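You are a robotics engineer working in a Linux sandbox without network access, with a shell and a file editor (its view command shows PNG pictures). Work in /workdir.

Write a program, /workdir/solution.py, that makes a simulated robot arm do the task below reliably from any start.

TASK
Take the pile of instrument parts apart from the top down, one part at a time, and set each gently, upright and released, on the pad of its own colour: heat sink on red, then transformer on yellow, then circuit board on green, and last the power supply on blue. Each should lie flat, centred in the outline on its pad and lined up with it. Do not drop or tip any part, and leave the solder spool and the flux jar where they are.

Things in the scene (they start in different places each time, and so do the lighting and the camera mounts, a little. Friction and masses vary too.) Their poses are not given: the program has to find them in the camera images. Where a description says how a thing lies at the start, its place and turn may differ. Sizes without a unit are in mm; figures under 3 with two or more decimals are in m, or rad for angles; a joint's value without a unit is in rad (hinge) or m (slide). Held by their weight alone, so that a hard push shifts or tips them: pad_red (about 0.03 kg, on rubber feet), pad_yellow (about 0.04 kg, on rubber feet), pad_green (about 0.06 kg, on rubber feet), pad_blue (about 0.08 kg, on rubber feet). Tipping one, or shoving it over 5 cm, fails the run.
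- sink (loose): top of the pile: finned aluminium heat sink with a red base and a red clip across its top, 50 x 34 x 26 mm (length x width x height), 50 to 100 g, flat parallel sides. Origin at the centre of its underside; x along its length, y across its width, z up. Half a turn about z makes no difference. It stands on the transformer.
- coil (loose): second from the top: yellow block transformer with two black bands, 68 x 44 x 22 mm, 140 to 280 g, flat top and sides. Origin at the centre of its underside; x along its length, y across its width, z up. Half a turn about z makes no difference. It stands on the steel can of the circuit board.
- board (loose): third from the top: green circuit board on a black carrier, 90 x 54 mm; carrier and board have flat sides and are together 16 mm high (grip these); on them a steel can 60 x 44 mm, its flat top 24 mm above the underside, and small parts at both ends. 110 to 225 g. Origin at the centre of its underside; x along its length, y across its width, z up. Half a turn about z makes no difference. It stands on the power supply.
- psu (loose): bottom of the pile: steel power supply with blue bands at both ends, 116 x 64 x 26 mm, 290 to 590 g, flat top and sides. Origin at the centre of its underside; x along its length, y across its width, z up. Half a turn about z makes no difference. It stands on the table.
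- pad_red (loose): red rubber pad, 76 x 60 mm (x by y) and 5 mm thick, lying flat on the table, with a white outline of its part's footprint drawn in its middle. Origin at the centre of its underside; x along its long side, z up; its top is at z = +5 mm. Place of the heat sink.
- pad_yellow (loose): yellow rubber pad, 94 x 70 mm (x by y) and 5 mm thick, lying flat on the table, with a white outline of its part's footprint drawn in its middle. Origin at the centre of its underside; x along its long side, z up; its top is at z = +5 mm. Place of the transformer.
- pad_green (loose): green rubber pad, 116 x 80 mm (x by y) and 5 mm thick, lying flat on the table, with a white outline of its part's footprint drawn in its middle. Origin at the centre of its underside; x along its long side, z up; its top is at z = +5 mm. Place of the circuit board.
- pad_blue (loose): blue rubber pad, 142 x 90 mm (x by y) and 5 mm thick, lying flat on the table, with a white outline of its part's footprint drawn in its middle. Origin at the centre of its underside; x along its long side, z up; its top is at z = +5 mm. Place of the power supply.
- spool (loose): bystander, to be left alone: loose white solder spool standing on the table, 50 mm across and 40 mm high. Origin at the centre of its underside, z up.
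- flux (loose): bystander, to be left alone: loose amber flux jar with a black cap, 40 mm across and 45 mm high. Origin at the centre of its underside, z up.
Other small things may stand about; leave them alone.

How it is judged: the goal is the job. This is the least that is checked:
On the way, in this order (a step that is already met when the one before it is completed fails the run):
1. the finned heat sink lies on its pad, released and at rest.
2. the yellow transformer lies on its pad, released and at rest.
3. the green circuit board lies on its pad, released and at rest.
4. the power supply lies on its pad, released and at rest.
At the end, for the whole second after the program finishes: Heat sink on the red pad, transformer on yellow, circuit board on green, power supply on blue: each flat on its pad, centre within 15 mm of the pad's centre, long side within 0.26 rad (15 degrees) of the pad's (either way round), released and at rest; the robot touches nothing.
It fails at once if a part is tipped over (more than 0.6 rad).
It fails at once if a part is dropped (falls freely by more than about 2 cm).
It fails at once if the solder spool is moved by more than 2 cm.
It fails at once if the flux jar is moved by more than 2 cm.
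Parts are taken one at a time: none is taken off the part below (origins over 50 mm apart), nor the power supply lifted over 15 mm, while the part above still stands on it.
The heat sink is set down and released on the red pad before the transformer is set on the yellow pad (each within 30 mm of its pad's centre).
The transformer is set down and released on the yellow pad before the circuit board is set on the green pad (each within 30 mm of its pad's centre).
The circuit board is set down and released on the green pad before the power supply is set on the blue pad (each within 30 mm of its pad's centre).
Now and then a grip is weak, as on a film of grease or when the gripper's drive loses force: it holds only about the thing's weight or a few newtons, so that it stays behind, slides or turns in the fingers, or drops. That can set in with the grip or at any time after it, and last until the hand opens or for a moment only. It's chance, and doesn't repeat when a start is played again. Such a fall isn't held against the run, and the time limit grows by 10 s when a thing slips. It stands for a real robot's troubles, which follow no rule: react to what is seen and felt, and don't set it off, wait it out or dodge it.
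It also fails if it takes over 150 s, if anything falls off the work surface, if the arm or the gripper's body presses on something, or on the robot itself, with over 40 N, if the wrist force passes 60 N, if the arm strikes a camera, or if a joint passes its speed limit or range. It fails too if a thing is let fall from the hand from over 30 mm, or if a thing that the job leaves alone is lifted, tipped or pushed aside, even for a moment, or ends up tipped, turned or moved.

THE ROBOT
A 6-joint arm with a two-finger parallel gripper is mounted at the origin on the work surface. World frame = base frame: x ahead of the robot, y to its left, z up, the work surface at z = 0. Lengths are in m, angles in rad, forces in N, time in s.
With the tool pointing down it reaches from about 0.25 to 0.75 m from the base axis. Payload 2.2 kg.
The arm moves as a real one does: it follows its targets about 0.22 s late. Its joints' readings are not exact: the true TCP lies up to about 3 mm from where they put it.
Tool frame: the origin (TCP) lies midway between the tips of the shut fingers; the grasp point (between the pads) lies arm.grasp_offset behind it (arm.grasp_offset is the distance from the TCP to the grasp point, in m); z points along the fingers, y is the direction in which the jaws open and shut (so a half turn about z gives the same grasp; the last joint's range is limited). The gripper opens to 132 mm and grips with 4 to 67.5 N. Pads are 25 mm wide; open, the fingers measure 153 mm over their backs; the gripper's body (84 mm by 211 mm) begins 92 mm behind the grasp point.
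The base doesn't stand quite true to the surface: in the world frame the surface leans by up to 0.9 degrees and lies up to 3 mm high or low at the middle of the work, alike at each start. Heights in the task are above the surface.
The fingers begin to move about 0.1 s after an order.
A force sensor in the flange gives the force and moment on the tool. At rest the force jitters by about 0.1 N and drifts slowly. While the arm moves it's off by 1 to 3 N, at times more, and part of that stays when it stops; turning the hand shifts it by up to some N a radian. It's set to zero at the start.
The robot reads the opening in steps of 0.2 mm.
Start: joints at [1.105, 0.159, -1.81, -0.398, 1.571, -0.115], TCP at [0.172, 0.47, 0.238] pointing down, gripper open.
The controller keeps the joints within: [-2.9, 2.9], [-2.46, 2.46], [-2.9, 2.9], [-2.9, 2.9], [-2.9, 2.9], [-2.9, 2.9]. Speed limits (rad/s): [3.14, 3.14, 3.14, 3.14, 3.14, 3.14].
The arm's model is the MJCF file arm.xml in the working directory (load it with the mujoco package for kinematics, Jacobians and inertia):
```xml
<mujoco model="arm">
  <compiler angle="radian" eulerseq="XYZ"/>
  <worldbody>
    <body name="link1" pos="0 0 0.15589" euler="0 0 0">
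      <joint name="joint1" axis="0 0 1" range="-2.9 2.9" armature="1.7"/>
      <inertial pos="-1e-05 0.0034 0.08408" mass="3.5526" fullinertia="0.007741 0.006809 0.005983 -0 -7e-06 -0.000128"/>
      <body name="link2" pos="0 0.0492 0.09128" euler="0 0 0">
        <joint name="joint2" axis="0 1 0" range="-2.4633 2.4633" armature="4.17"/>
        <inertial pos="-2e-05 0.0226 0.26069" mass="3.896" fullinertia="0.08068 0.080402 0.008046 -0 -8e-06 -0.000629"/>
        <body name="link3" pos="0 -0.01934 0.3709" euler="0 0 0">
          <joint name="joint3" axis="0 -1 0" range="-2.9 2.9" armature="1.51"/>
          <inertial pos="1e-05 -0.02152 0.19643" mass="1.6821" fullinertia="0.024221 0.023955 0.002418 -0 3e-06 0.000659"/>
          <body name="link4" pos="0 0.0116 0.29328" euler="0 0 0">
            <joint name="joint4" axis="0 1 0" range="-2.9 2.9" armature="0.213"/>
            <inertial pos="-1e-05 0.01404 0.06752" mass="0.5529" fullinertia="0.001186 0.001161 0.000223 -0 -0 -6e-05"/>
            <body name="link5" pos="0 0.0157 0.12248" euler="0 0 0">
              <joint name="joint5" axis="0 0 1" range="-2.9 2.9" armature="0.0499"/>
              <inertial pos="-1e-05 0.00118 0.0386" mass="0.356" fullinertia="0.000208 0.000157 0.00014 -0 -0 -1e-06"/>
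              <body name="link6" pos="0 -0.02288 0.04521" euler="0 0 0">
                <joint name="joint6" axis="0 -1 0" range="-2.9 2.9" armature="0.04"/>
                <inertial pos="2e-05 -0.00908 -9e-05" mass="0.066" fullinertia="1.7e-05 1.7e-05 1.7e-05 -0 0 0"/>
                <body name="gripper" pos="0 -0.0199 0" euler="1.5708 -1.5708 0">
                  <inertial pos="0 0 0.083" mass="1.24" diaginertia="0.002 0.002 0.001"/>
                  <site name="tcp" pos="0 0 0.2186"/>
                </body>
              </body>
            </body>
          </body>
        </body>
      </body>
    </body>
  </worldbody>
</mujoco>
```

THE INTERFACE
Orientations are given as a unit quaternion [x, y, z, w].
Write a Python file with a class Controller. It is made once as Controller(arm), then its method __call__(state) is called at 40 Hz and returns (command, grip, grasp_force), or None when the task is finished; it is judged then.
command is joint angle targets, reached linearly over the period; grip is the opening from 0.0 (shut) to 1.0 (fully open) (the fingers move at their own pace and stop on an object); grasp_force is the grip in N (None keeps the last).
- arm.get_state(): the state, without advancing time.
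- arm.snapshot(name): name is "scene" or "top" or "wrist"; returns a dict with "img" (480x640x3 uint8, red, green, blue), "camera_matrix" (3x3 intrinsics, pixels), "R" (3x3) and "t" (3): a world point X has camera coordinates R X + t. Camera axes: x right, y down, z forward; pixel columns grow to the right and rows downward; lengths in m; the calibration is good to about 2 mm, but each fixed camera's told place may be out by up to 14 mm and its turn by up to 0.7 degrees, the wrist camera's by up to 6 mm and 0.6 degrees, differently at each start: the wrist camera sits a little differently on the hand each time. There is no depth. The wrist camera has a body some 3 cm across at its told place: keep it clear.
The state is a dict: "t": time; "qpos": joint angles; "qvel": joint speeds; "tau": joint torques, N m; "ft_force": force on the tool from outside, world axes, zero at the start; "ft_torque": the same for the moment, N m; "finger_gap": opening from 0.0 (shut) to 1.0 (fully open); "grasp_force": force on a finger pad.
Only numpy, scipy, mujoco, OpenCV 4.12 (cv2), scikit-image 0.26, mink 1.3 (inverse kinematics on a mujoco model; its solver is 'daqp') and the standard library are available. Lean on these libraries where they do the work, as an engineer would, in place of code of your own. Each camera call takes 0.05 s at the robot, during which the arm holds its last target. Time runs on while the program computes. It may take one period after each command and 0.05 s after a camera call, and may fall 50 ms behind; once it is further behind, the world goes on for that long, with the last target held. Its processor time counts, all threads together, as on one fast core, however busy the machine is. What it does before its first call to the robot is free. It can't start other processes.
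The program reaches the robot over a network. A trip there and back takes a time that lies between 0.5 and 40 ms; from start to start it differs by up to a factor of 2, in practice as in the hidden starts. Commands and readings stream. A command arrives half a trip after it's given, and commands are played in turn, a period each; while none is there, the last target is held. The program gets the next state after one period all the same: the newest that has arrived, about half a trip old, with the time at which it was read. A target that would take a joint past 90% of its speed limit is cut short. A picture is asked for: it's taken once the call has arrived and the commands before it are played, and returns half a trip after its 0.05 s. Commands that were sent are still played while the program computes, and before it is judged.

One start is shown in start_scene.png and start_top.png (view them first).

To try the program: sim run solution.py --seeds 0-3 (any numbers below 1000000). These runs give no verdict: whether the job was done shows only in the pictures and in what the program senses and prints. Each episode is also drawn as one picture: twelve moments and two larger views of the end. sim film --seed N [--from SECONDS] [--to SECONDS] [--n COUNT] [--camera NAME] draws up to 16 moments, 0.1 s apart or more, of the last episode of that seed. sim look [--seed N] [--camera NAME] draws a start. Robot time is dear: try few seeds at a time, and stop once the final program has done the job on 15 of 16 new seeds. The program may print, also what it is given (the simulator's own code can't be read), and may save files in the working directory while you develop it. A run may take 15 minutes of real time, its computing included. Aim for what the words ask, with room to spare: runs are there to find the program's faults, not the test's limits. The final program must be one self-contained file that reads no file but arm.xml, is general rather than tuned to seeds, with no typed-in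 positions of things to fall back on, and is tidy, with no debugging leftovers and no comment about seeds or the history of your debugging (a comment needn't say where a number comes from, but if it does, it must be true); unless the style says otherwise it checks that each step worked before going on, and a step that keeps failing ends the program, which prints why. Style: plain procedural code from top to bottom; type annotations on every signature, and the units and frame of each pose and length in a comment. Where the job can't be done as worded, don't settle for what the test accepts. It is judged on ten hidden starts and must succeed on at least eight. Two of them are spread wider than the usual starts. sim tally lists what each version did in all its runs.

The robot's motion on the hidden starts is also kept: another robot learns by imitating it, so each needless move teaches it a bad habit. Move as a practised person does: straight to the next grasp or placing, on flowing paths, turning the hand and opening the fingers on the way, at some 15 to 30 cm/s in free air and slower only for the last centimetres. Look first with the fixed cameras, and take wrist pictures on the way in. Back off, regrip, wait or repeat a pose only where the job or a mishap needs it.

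View /workdir/start_scene.png

View /workdir/start_top.png

```bash
cd /workdir; ls -la; cat arm.xml; sim --help; sim run --help; sim look --help; sim film --help; nproc; python --version
```

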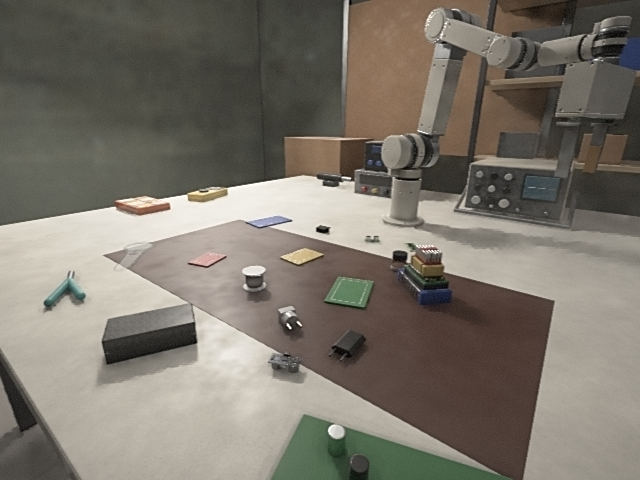

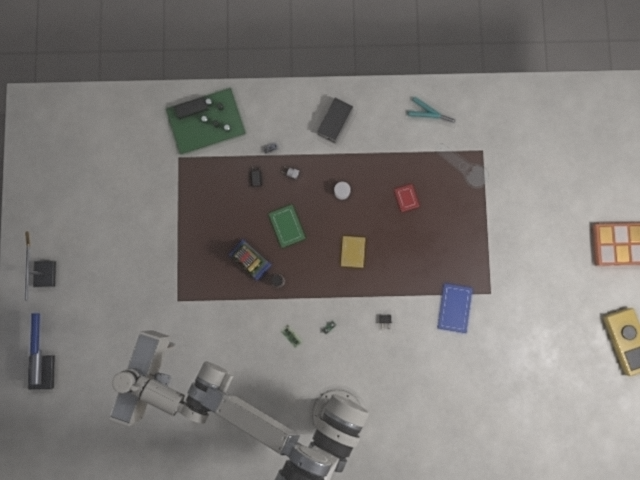

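```text
total 764
drwxr-xr-x  3 agent agent   4096 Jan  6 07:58 .
drwxr-xr-x 23 root  root    4096 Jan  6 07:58 ..
-rw-r--r--  1 agent agent   2059 Jan  1  1970 arm.xml
drwxr-xr-x  2 agent agent   4096 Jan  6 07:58 pics
-rw-r--r--  1 agent agent 409879 Jan  1  1970 start_scene.png
-rw-r--r--  1 agent agent 350659 Jan  1  1970 start_top.png
<mujoco model="arm">
  <compiler angle="radian" eulerseq="XYZ"/>
  <worldbody>
    <body name="link1" pos="0 0 0.15589" euler="0 0 0">
      <joint name="joint1" axis="0 0 1" range="-2.9 2.9" armature="1.7"/>
      <inertial pos="-1e-05 0.0034 0.08408" mass="3.5526" fullinertia="0.007741 0.006809 0.005983 -0 -7e-06 -0.000128"/>
      <body name="link2" pos="0 0.0492 0.09128" euler="0 0 0">
        <joint name="joint2" axis="0 1 0" range="-2.4633 2.4633" armature="4.17"/>
        <inertial pos="-2e-05 0.0226 0.26069" mass="3.896" fullinertia="0.08068 0.080402 0.008046 -0 -8e-06 -0.000629"/>
        <body name="link3" pos="0 -0.01934 0.3709" euler="0 0 0">
          <joint name="joint3" axis="0 -1 0" range="-2.9 2.9" armature="1.51"/>
          <inertial pos="1e-05 -0.02152 0.19643" mass="1.6821" fullinertia="0.024221 0.023955 0.002418 -0 3e-06 0.000659"/>
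          <body name="link4" pos="0 0.0116 0.29328" euler="0 0 0">
            <joint name="joint4" axis="0 1 0" range="-2.9 2.9" armature="0.213"/>
            <inertial pos="-1e-05 0.01404 0.06752" mass="0.5529" fullinertia="0.001186 0.001161 0.000223 -0 -0 -6e-05"/>
            <body name="link5" pos="0 0.0157 0.12248" euler="0 0 0">
              <joint name="joint5" axis="0 0 1" range="-2.9 2.9" armature="0.0499"/>
              <inertial pos="-1e-05 0.00118 0.0386" mass="0.356" fullinertia="0.000208 0.000157 0.00014 -0 -0 -1e-06"/>
              <body name="link6" pos="0 -0.02288 0.04521" euler="0 0 0">
                <joint name="joint6" axis="0 -1 0" range="-2.9 2.9" armature="0.04"/>
                <inertial pos="2e-05 -0.00908 -9e-05" mass="0.066" fullinertia="1.7e-05 1.7e-05 1.7e-05 -0 0 0"/>
                <body name="gripper" pos="0 -0.0199 0" euler="1.5708 -1.5708 0">
                  <inertial pos="0 0 0.083" mass="1.24" diaginertia="0.002 0.002 0.001"/>
                  <site name="tcp" pos="0 0 0.2186"/>
                </body>
              </body>
            </body>
          </body>
        </body>
      </body>
    </body>
  </worldbody>
</mujoco>usage: sim [-h] {run,look,film,tally} ...

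positional arguments:
  {run,look,film,tally}

options:
  -h, --help            show this help message and exit
usage: sim run [-h] [--seeds SEEDS] [--film] program

positional arguments:
  program

options:
  -h, --help     show this help message and exit
  --seeds SEEDS
  --film
usage: sim look [-h] [--seed SEED] [--camera CAMERA]

options:
  -h, --help       show this help message and exit
  --seed SEED
  --camera CAMERA
usage: sim film [-h] [--seed SEED] [--from START] [--to STOP] [--n N]
                [--camera CAMERA]

options:
  -h, --help       show this help message and exit
  --seed SEED
  --from START
  --to STOP
  --n N
  --camera CAMERA
4
Python 3.13.15
```

```bash
cd /workdir; for s in 1 2 3; do sim look --seed $s; done; sim look --seed 1 --camera wrist; sim look --seed 1 --camera top; ls -la pics; sim tally
```

```text
picture: /workdir/pics/look_1.png
picture: /workdir/pics/look_2.png
picture: /workdir/pics/look_3.png
picture: /workdir/pics/look_4.png
picture: /workdir/pics/look_5.png
total 1920
drwxr-xr-x 2 agent agent   4096 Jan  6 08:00 .
drwxr-xr-x 3 agent agent   4096 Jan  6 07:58 ..
-rw-r--r-- 1 agent agent 411953 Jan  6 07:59 look_1.png
-rw-r--r-- 1 agent agent 410594 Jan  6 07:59 look_2.png
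-rw-r--r-- 1 agent agent 429237 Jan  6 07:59 look_3.png
-rw-r--r-- 1 agent agent 338604 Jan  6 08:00 look_4.png
-rw-r--r-- 1 agent agent 358255 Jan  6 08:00 look_5.png
no runs yet
```

```bash
cd /workdir; python -c "
import cv2,numpy as np
a=[cv2.imread(f'pics/look_{i}.png') for i in range(1,6)]
print([x.shape for x in a])
a.append(a[0]*0)
cv2.imwrite('/tmp/m.png',np.vstack([np.hstack(a[:3]),np.hstack(a[3:])]))"
```

View /tmp/m.png

```text
[(480, 640, 3), (480, 640, 3), (480, 640, 3), (480, 640, 3), (480, 640, 3)]
```

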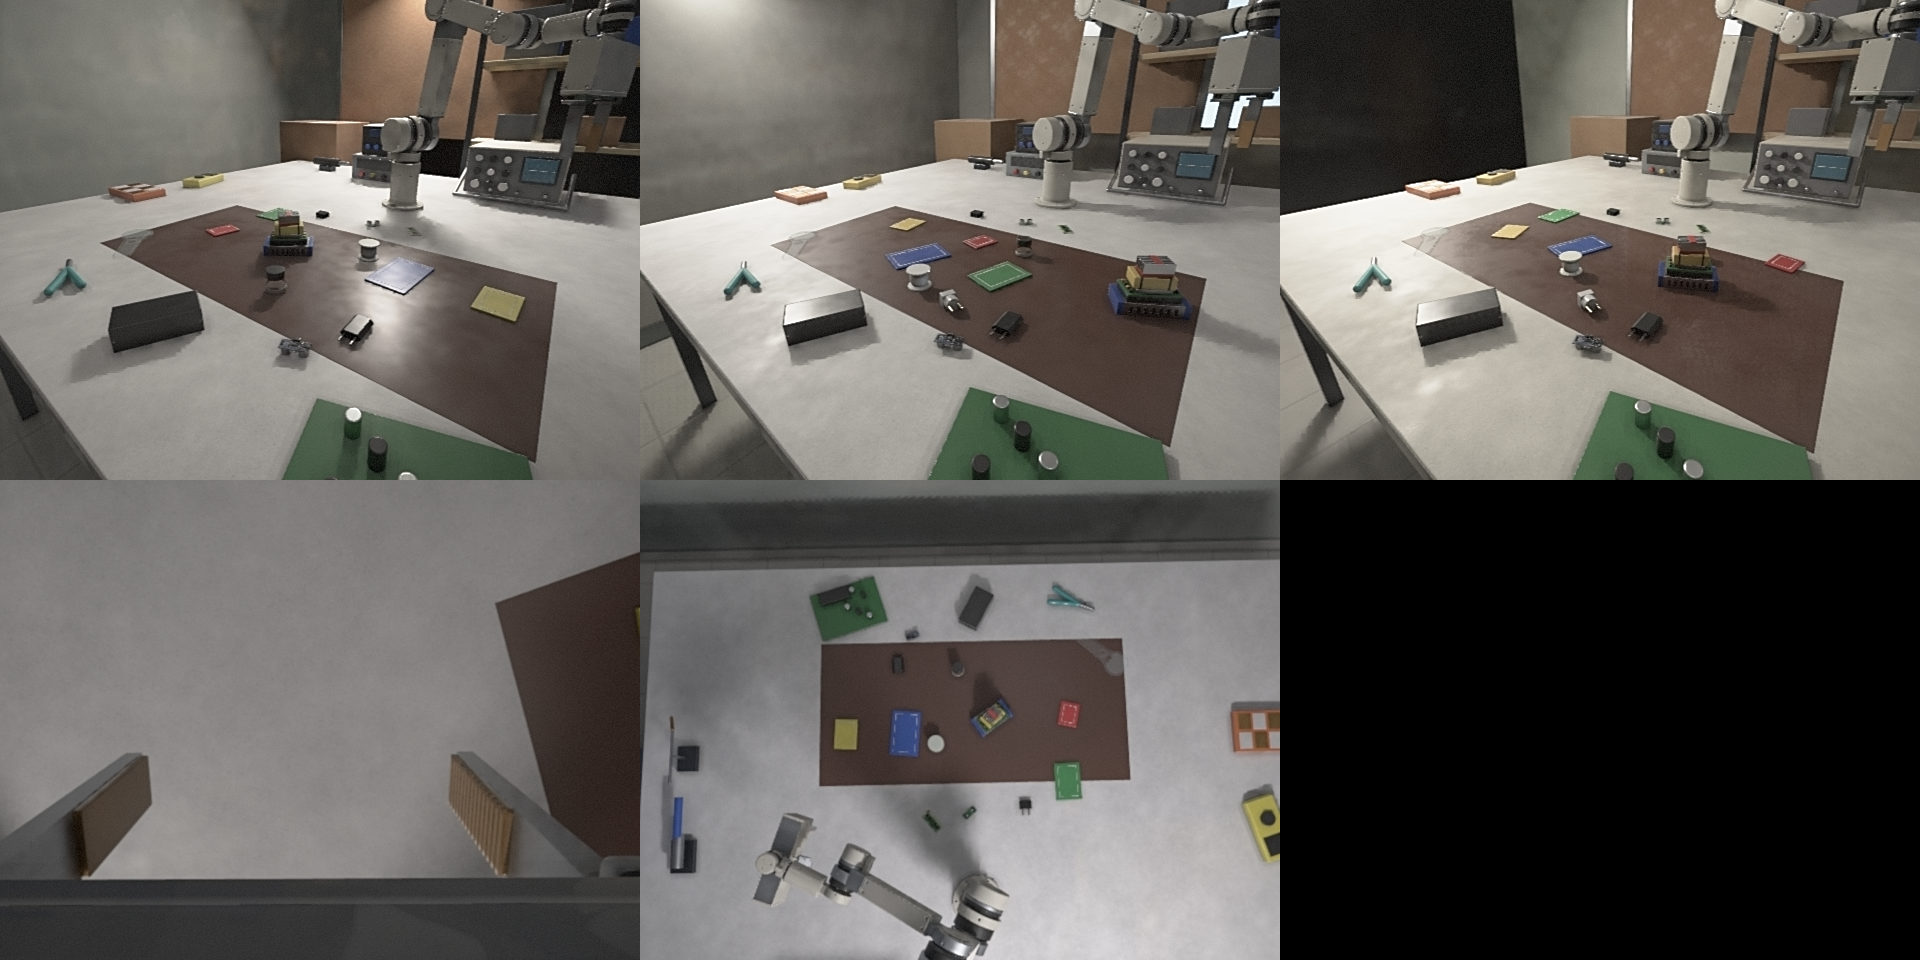

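```bash
mkdir -p /workdir/dev/data; cd /workdir; cat > dev/probe.py <<'E'
import numpy as np, pickle, time, os, hashlib
class Controller:
    def __init__(self, arm):
        self.arm=arm
        s=arm.get_state()
        d={n:arm.snapshot(n) for n in ("top","scene","wrist")}
        d['state']=s
        tag=hashlib.md5(np.round(d['top']['t'],5).tobytes()).hexdigest()[:6]
        print('tag',tag,'off',arm.grasp_offset,os.getcwd())
        print(s)
        np.set_printoptions(precision=4,suppress=True)
        for n in ("top","scene","wrist"):
            c=d[n]; print(n,list(c.keys()),c['camera_matrix'].ravel(),'R',c['R'].ravel(),'C',-c['R'].T@c['t'])
        pickle.dump(d,open(f'/workdir/dev/data/start_{tag}.pkl','wb'))
    def __call__(self,state): return None
E
time sim run dev/probe.py --seeds 0-3; ls dev/data pics
```

```text
seed 0: ran (1.5 s)
  peaks (forces smoothed over 0.04 s; joint_speed as a share of its limit): {'wrist_N': 0.03, 'joint_speed': 0.0}
  printed:
    tag c62702 off 0.0115 /workdir
    {'t': 0.0, 'qpos': array([ 1.10539177,  0.15946275, -1.81063675, -0.39712942,  1.57079722,
           -0.1146127 ]), 'qvel': array([ 0.0016305 , -0.00084531, -0.0033394 , -0.00193675, -0.00220579,
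           -0.00022357]), 'tau': array([ 5.14444261e-02, -2.30842684e+01,  1.17431024e+01, -2.98313135e+00,
            4.56539322e-03,  2.26390083e-03]), 'ft_force': array([0., 0., 0.]), 'ft_torque': array([-3.66622527e-05, -5.15849608e-04,  3.12042793e-04]), 'grasp_force': 0.0, 'finger_gap': 1.00074040495618}
    top ['img', 'camera_matrix', 'R', 't'] [599.8227   0.     326.8193   0.     599.8227 232.8605   0.       0.
       1.    ] R [-0.013  -0.9999 -0.0044 -0.9902  0.0135 -0.1391  0.1391  0.0025 -0.9903] C [0.3153 0.0097 1.8746]
    scene ['img', 'camera_matrix', 'R', 't'] [331.3041   0.     322.128    0.     331.3041 234.526    0.       0.
       1.    ] R [-0.6134  0.7896  0.0156  0.2996  0.2509 -0.9205 -0.7307 -0.5599 -0.3905] C [1.1214 0.4635 0.3704]
    wrist ['img', 'camera_matrix', 'R', 't'] [469.9488   0.     316.2186   0.     469.9488 237.4098   0.       0.
       1.    ] R [ 0.9391 -0.3438 -0.     -0.3351 -0.9154  0.2232 -0.0768 -0.2096 -0.9748] C [0.1977 0.5338 0.4371]
seed 1: ran (1.51 s)
  peaks (forces smoothed over 0.04 s; joint_speed as a share of its limit): {'wrist_N': 0.03, 'joint_speed': 0.0}
  printed:
    tag 1bcba6 off 0.0115 /workdir
    {'t': 0.0, 'qpos': array([ 1.10539755,  0.15946805, -1.81064482, -0.39713517,  1.57079885,
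           -0.1145974 ]), 'qvel': array([-0.00054429,  0.00068776, -0.00287555, -0.00075876,  0.00384596,
            0.00252051]), 'tau': array([ 5.26166689e-02, -2.30913570e+01,  1.17457778e+01, -2.98232856e+00,
            1.05388818e-02,  5.13557517e-03]), 'ft_force': array([0., 0., 0.]), 'ft_torque': array([0.00597899, 0.00398576, 0.00225295]), 'grasp_force': 0.0, 'finger_gap': 1.00074040495618}
    top ['img', 'camera_matrix', 'R', 't'] [599.8227   0.     326.8193   0.     599.8227 232.8605   0.       0.
       1.    ] R [-0.02   -0.9997 -0.0136 -0.9894  0.0218 -0.1439  0.1441  0.0106 -0.9895] C [0.2869 0.0229 1.8899]
    scene ['img', 'camera_matrix', 'R', 't'] [331.3041   0.     322.128    0.     331.3041 234.526    0.       0.
       1.    ] R [-0.5869  0.8096  0.0101  0.288   0.2204 -0.9319 -0.7567 -0.544  -0.3625] C [1.1282 0.4423 0.3259]
    wrist ['img', 'camera_matrix', 'R', 't'] [469.9488   0.     316.2186   0.     469.9488 237.4098   0.       0.
       1.    ] R [ 0.9391 -0.3438 -0.     -0.3351 -0.9154  0.2232 -0.0768 -0.2096 -0.9748] C [0.1977 0.5338 0.4371]
seed 2: ran (1.5 s)
  peaks (forces smoothed over 0.04 s; joint_speed as a share of its limit): {'wrist_N': 0.03, 'joint_speed': 0.0}
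  printed:
    tag 87c277 off 0.0115 /workdir
    {'t': 0.0, 'qpos': array([ 1.10540534,  0.15946825, -1.8106411 , -0.39712996,  1.57079256,
           -0.11459276]), 'qvel': array([-0.00093647, -0.00127576,  0.00180991,  0.00050682,  0.0023221 ,
           -0.00253604]), 'tau': array([ 5.14638455e-02, -2.30961220e+01,  1.17428911e+01, -2.98323911e+00,
            5.05589677e-03, -3.79227772e-03]), 'ft_force': array([0., 0., 0.]), 'ft_torque': array([-9.17842844e-05,  8.68616662e-04,  6.55018137e-04]), 'grasp_force': 0.0, 'finger_gap': 1.00074040495618}
    top ['img', 'camera_matrix', 'R', 't'] [599.8227   0.     326.8193   0.     599.8227 232.8605   0.       0.
       1.    ] R [ 0.0107 -0.9999  0.0115 -0.9892 -0.0123 -0.1462  0.1464 -0.0098 -0.9892] C [0.3052 0.0355 1.9058]
    scene ['img', 'camera_matrix', 'R', 't'] [331.3041   0.     322.128    0.     331.3041 234.526    0.       0.
       1.    ] R [-0.6194  0.7848 -0.0179  0.3055  0.22   -0.9264 -0.7232 -0.5793 -0.376 ] C [1.1376 0.4776 0.3475]
    wrist ['img', 'camera_matrix', 'R', 't'] [469.9488   0.     316.2186   0.     469.9488 237.4098   0.       0.
       1.    ] R [ 0.9391 -0.3438 -0.     -0.3351 -0.9154  0.2232 -0.0768 -0.2096 -0.9748] C [0.1977 0.5338 0.4371]
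seed 3: ran (1.51 s)
  peaks (forces smoothed over 0.04 s; joint_speed as a share of its limit): {'wrist_N': 0.03, 'joint_speed': 0.0}
  printed:
    tag 327e2e off 0.0115 /workdir
    {'t': 0.0, 'qpos': array([ 1.10539973,  0.15946721, -1.81064688, -0.39713061,  1.57080663,
           -0.11460045]), 'qvel': array([-0.00145439,  0.00170471,  0.00015418,  0.00113285, -0.00020478,
           -0.0017975 ]), 'tau': array([ 4.69394652e-02, -2.31041276e+01,  1.17416733e+01, -2.97717446e+00,
            7.60678265e-03, -6.73584496e-04]), 'ft_force': array([0., 0., 0.]), 'ft_torque': array([-0.00470693,  0.00073723,  0.00358821]), 'grasp_force': 0.0, 'finger_gap': 1.00074040495618}
    top ['img', 'camera_matrix', 'R', 't'] [599.8227   0.     326.8193   0.     599.8227 232.8605   0.       0.
       1.    ] R [ 0.0236 -0.9997 -0.002  -0.9921 -0.0232 -0.1235  0.1234  0.0049 -0.9923] C [0.3183 0.02   1.9028]
    scene ['img', 'camera_matrix', 'R', 't'] [331.3041   0.     322.128    0.     331.3041 234.526    0.       0.
       1.    ] R [-0.61    0.7924 -0.0093  0.3064  0.225  -0.9249 -0.7308 -0.567  -0.38  ] C [1.14   0.4625 0.3502]
    wrist ['img', 'camera_matrix', 'R', 't'] [469.9488   0.     316.2186   0.     469.9488 237.4098   0.       0.
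       1.    ] R [ 0.9391 -0.3438 -0.     -0.3351 -0.9154  0.2232 -0.0768 -0.2096 -0.9748] C [0.1977 0.5338 0.4371]
4 run
dev/data:
start_1bcba6.pkl
start_327e2e.pkl
start_87c277.pkl
start_c62702.pkl

pics:
look_1.png
look_2.png
look_3.png
look_4.png
look_5.png

real	0m11.045s
user	0m0.054s
sys	0m0.012s
```

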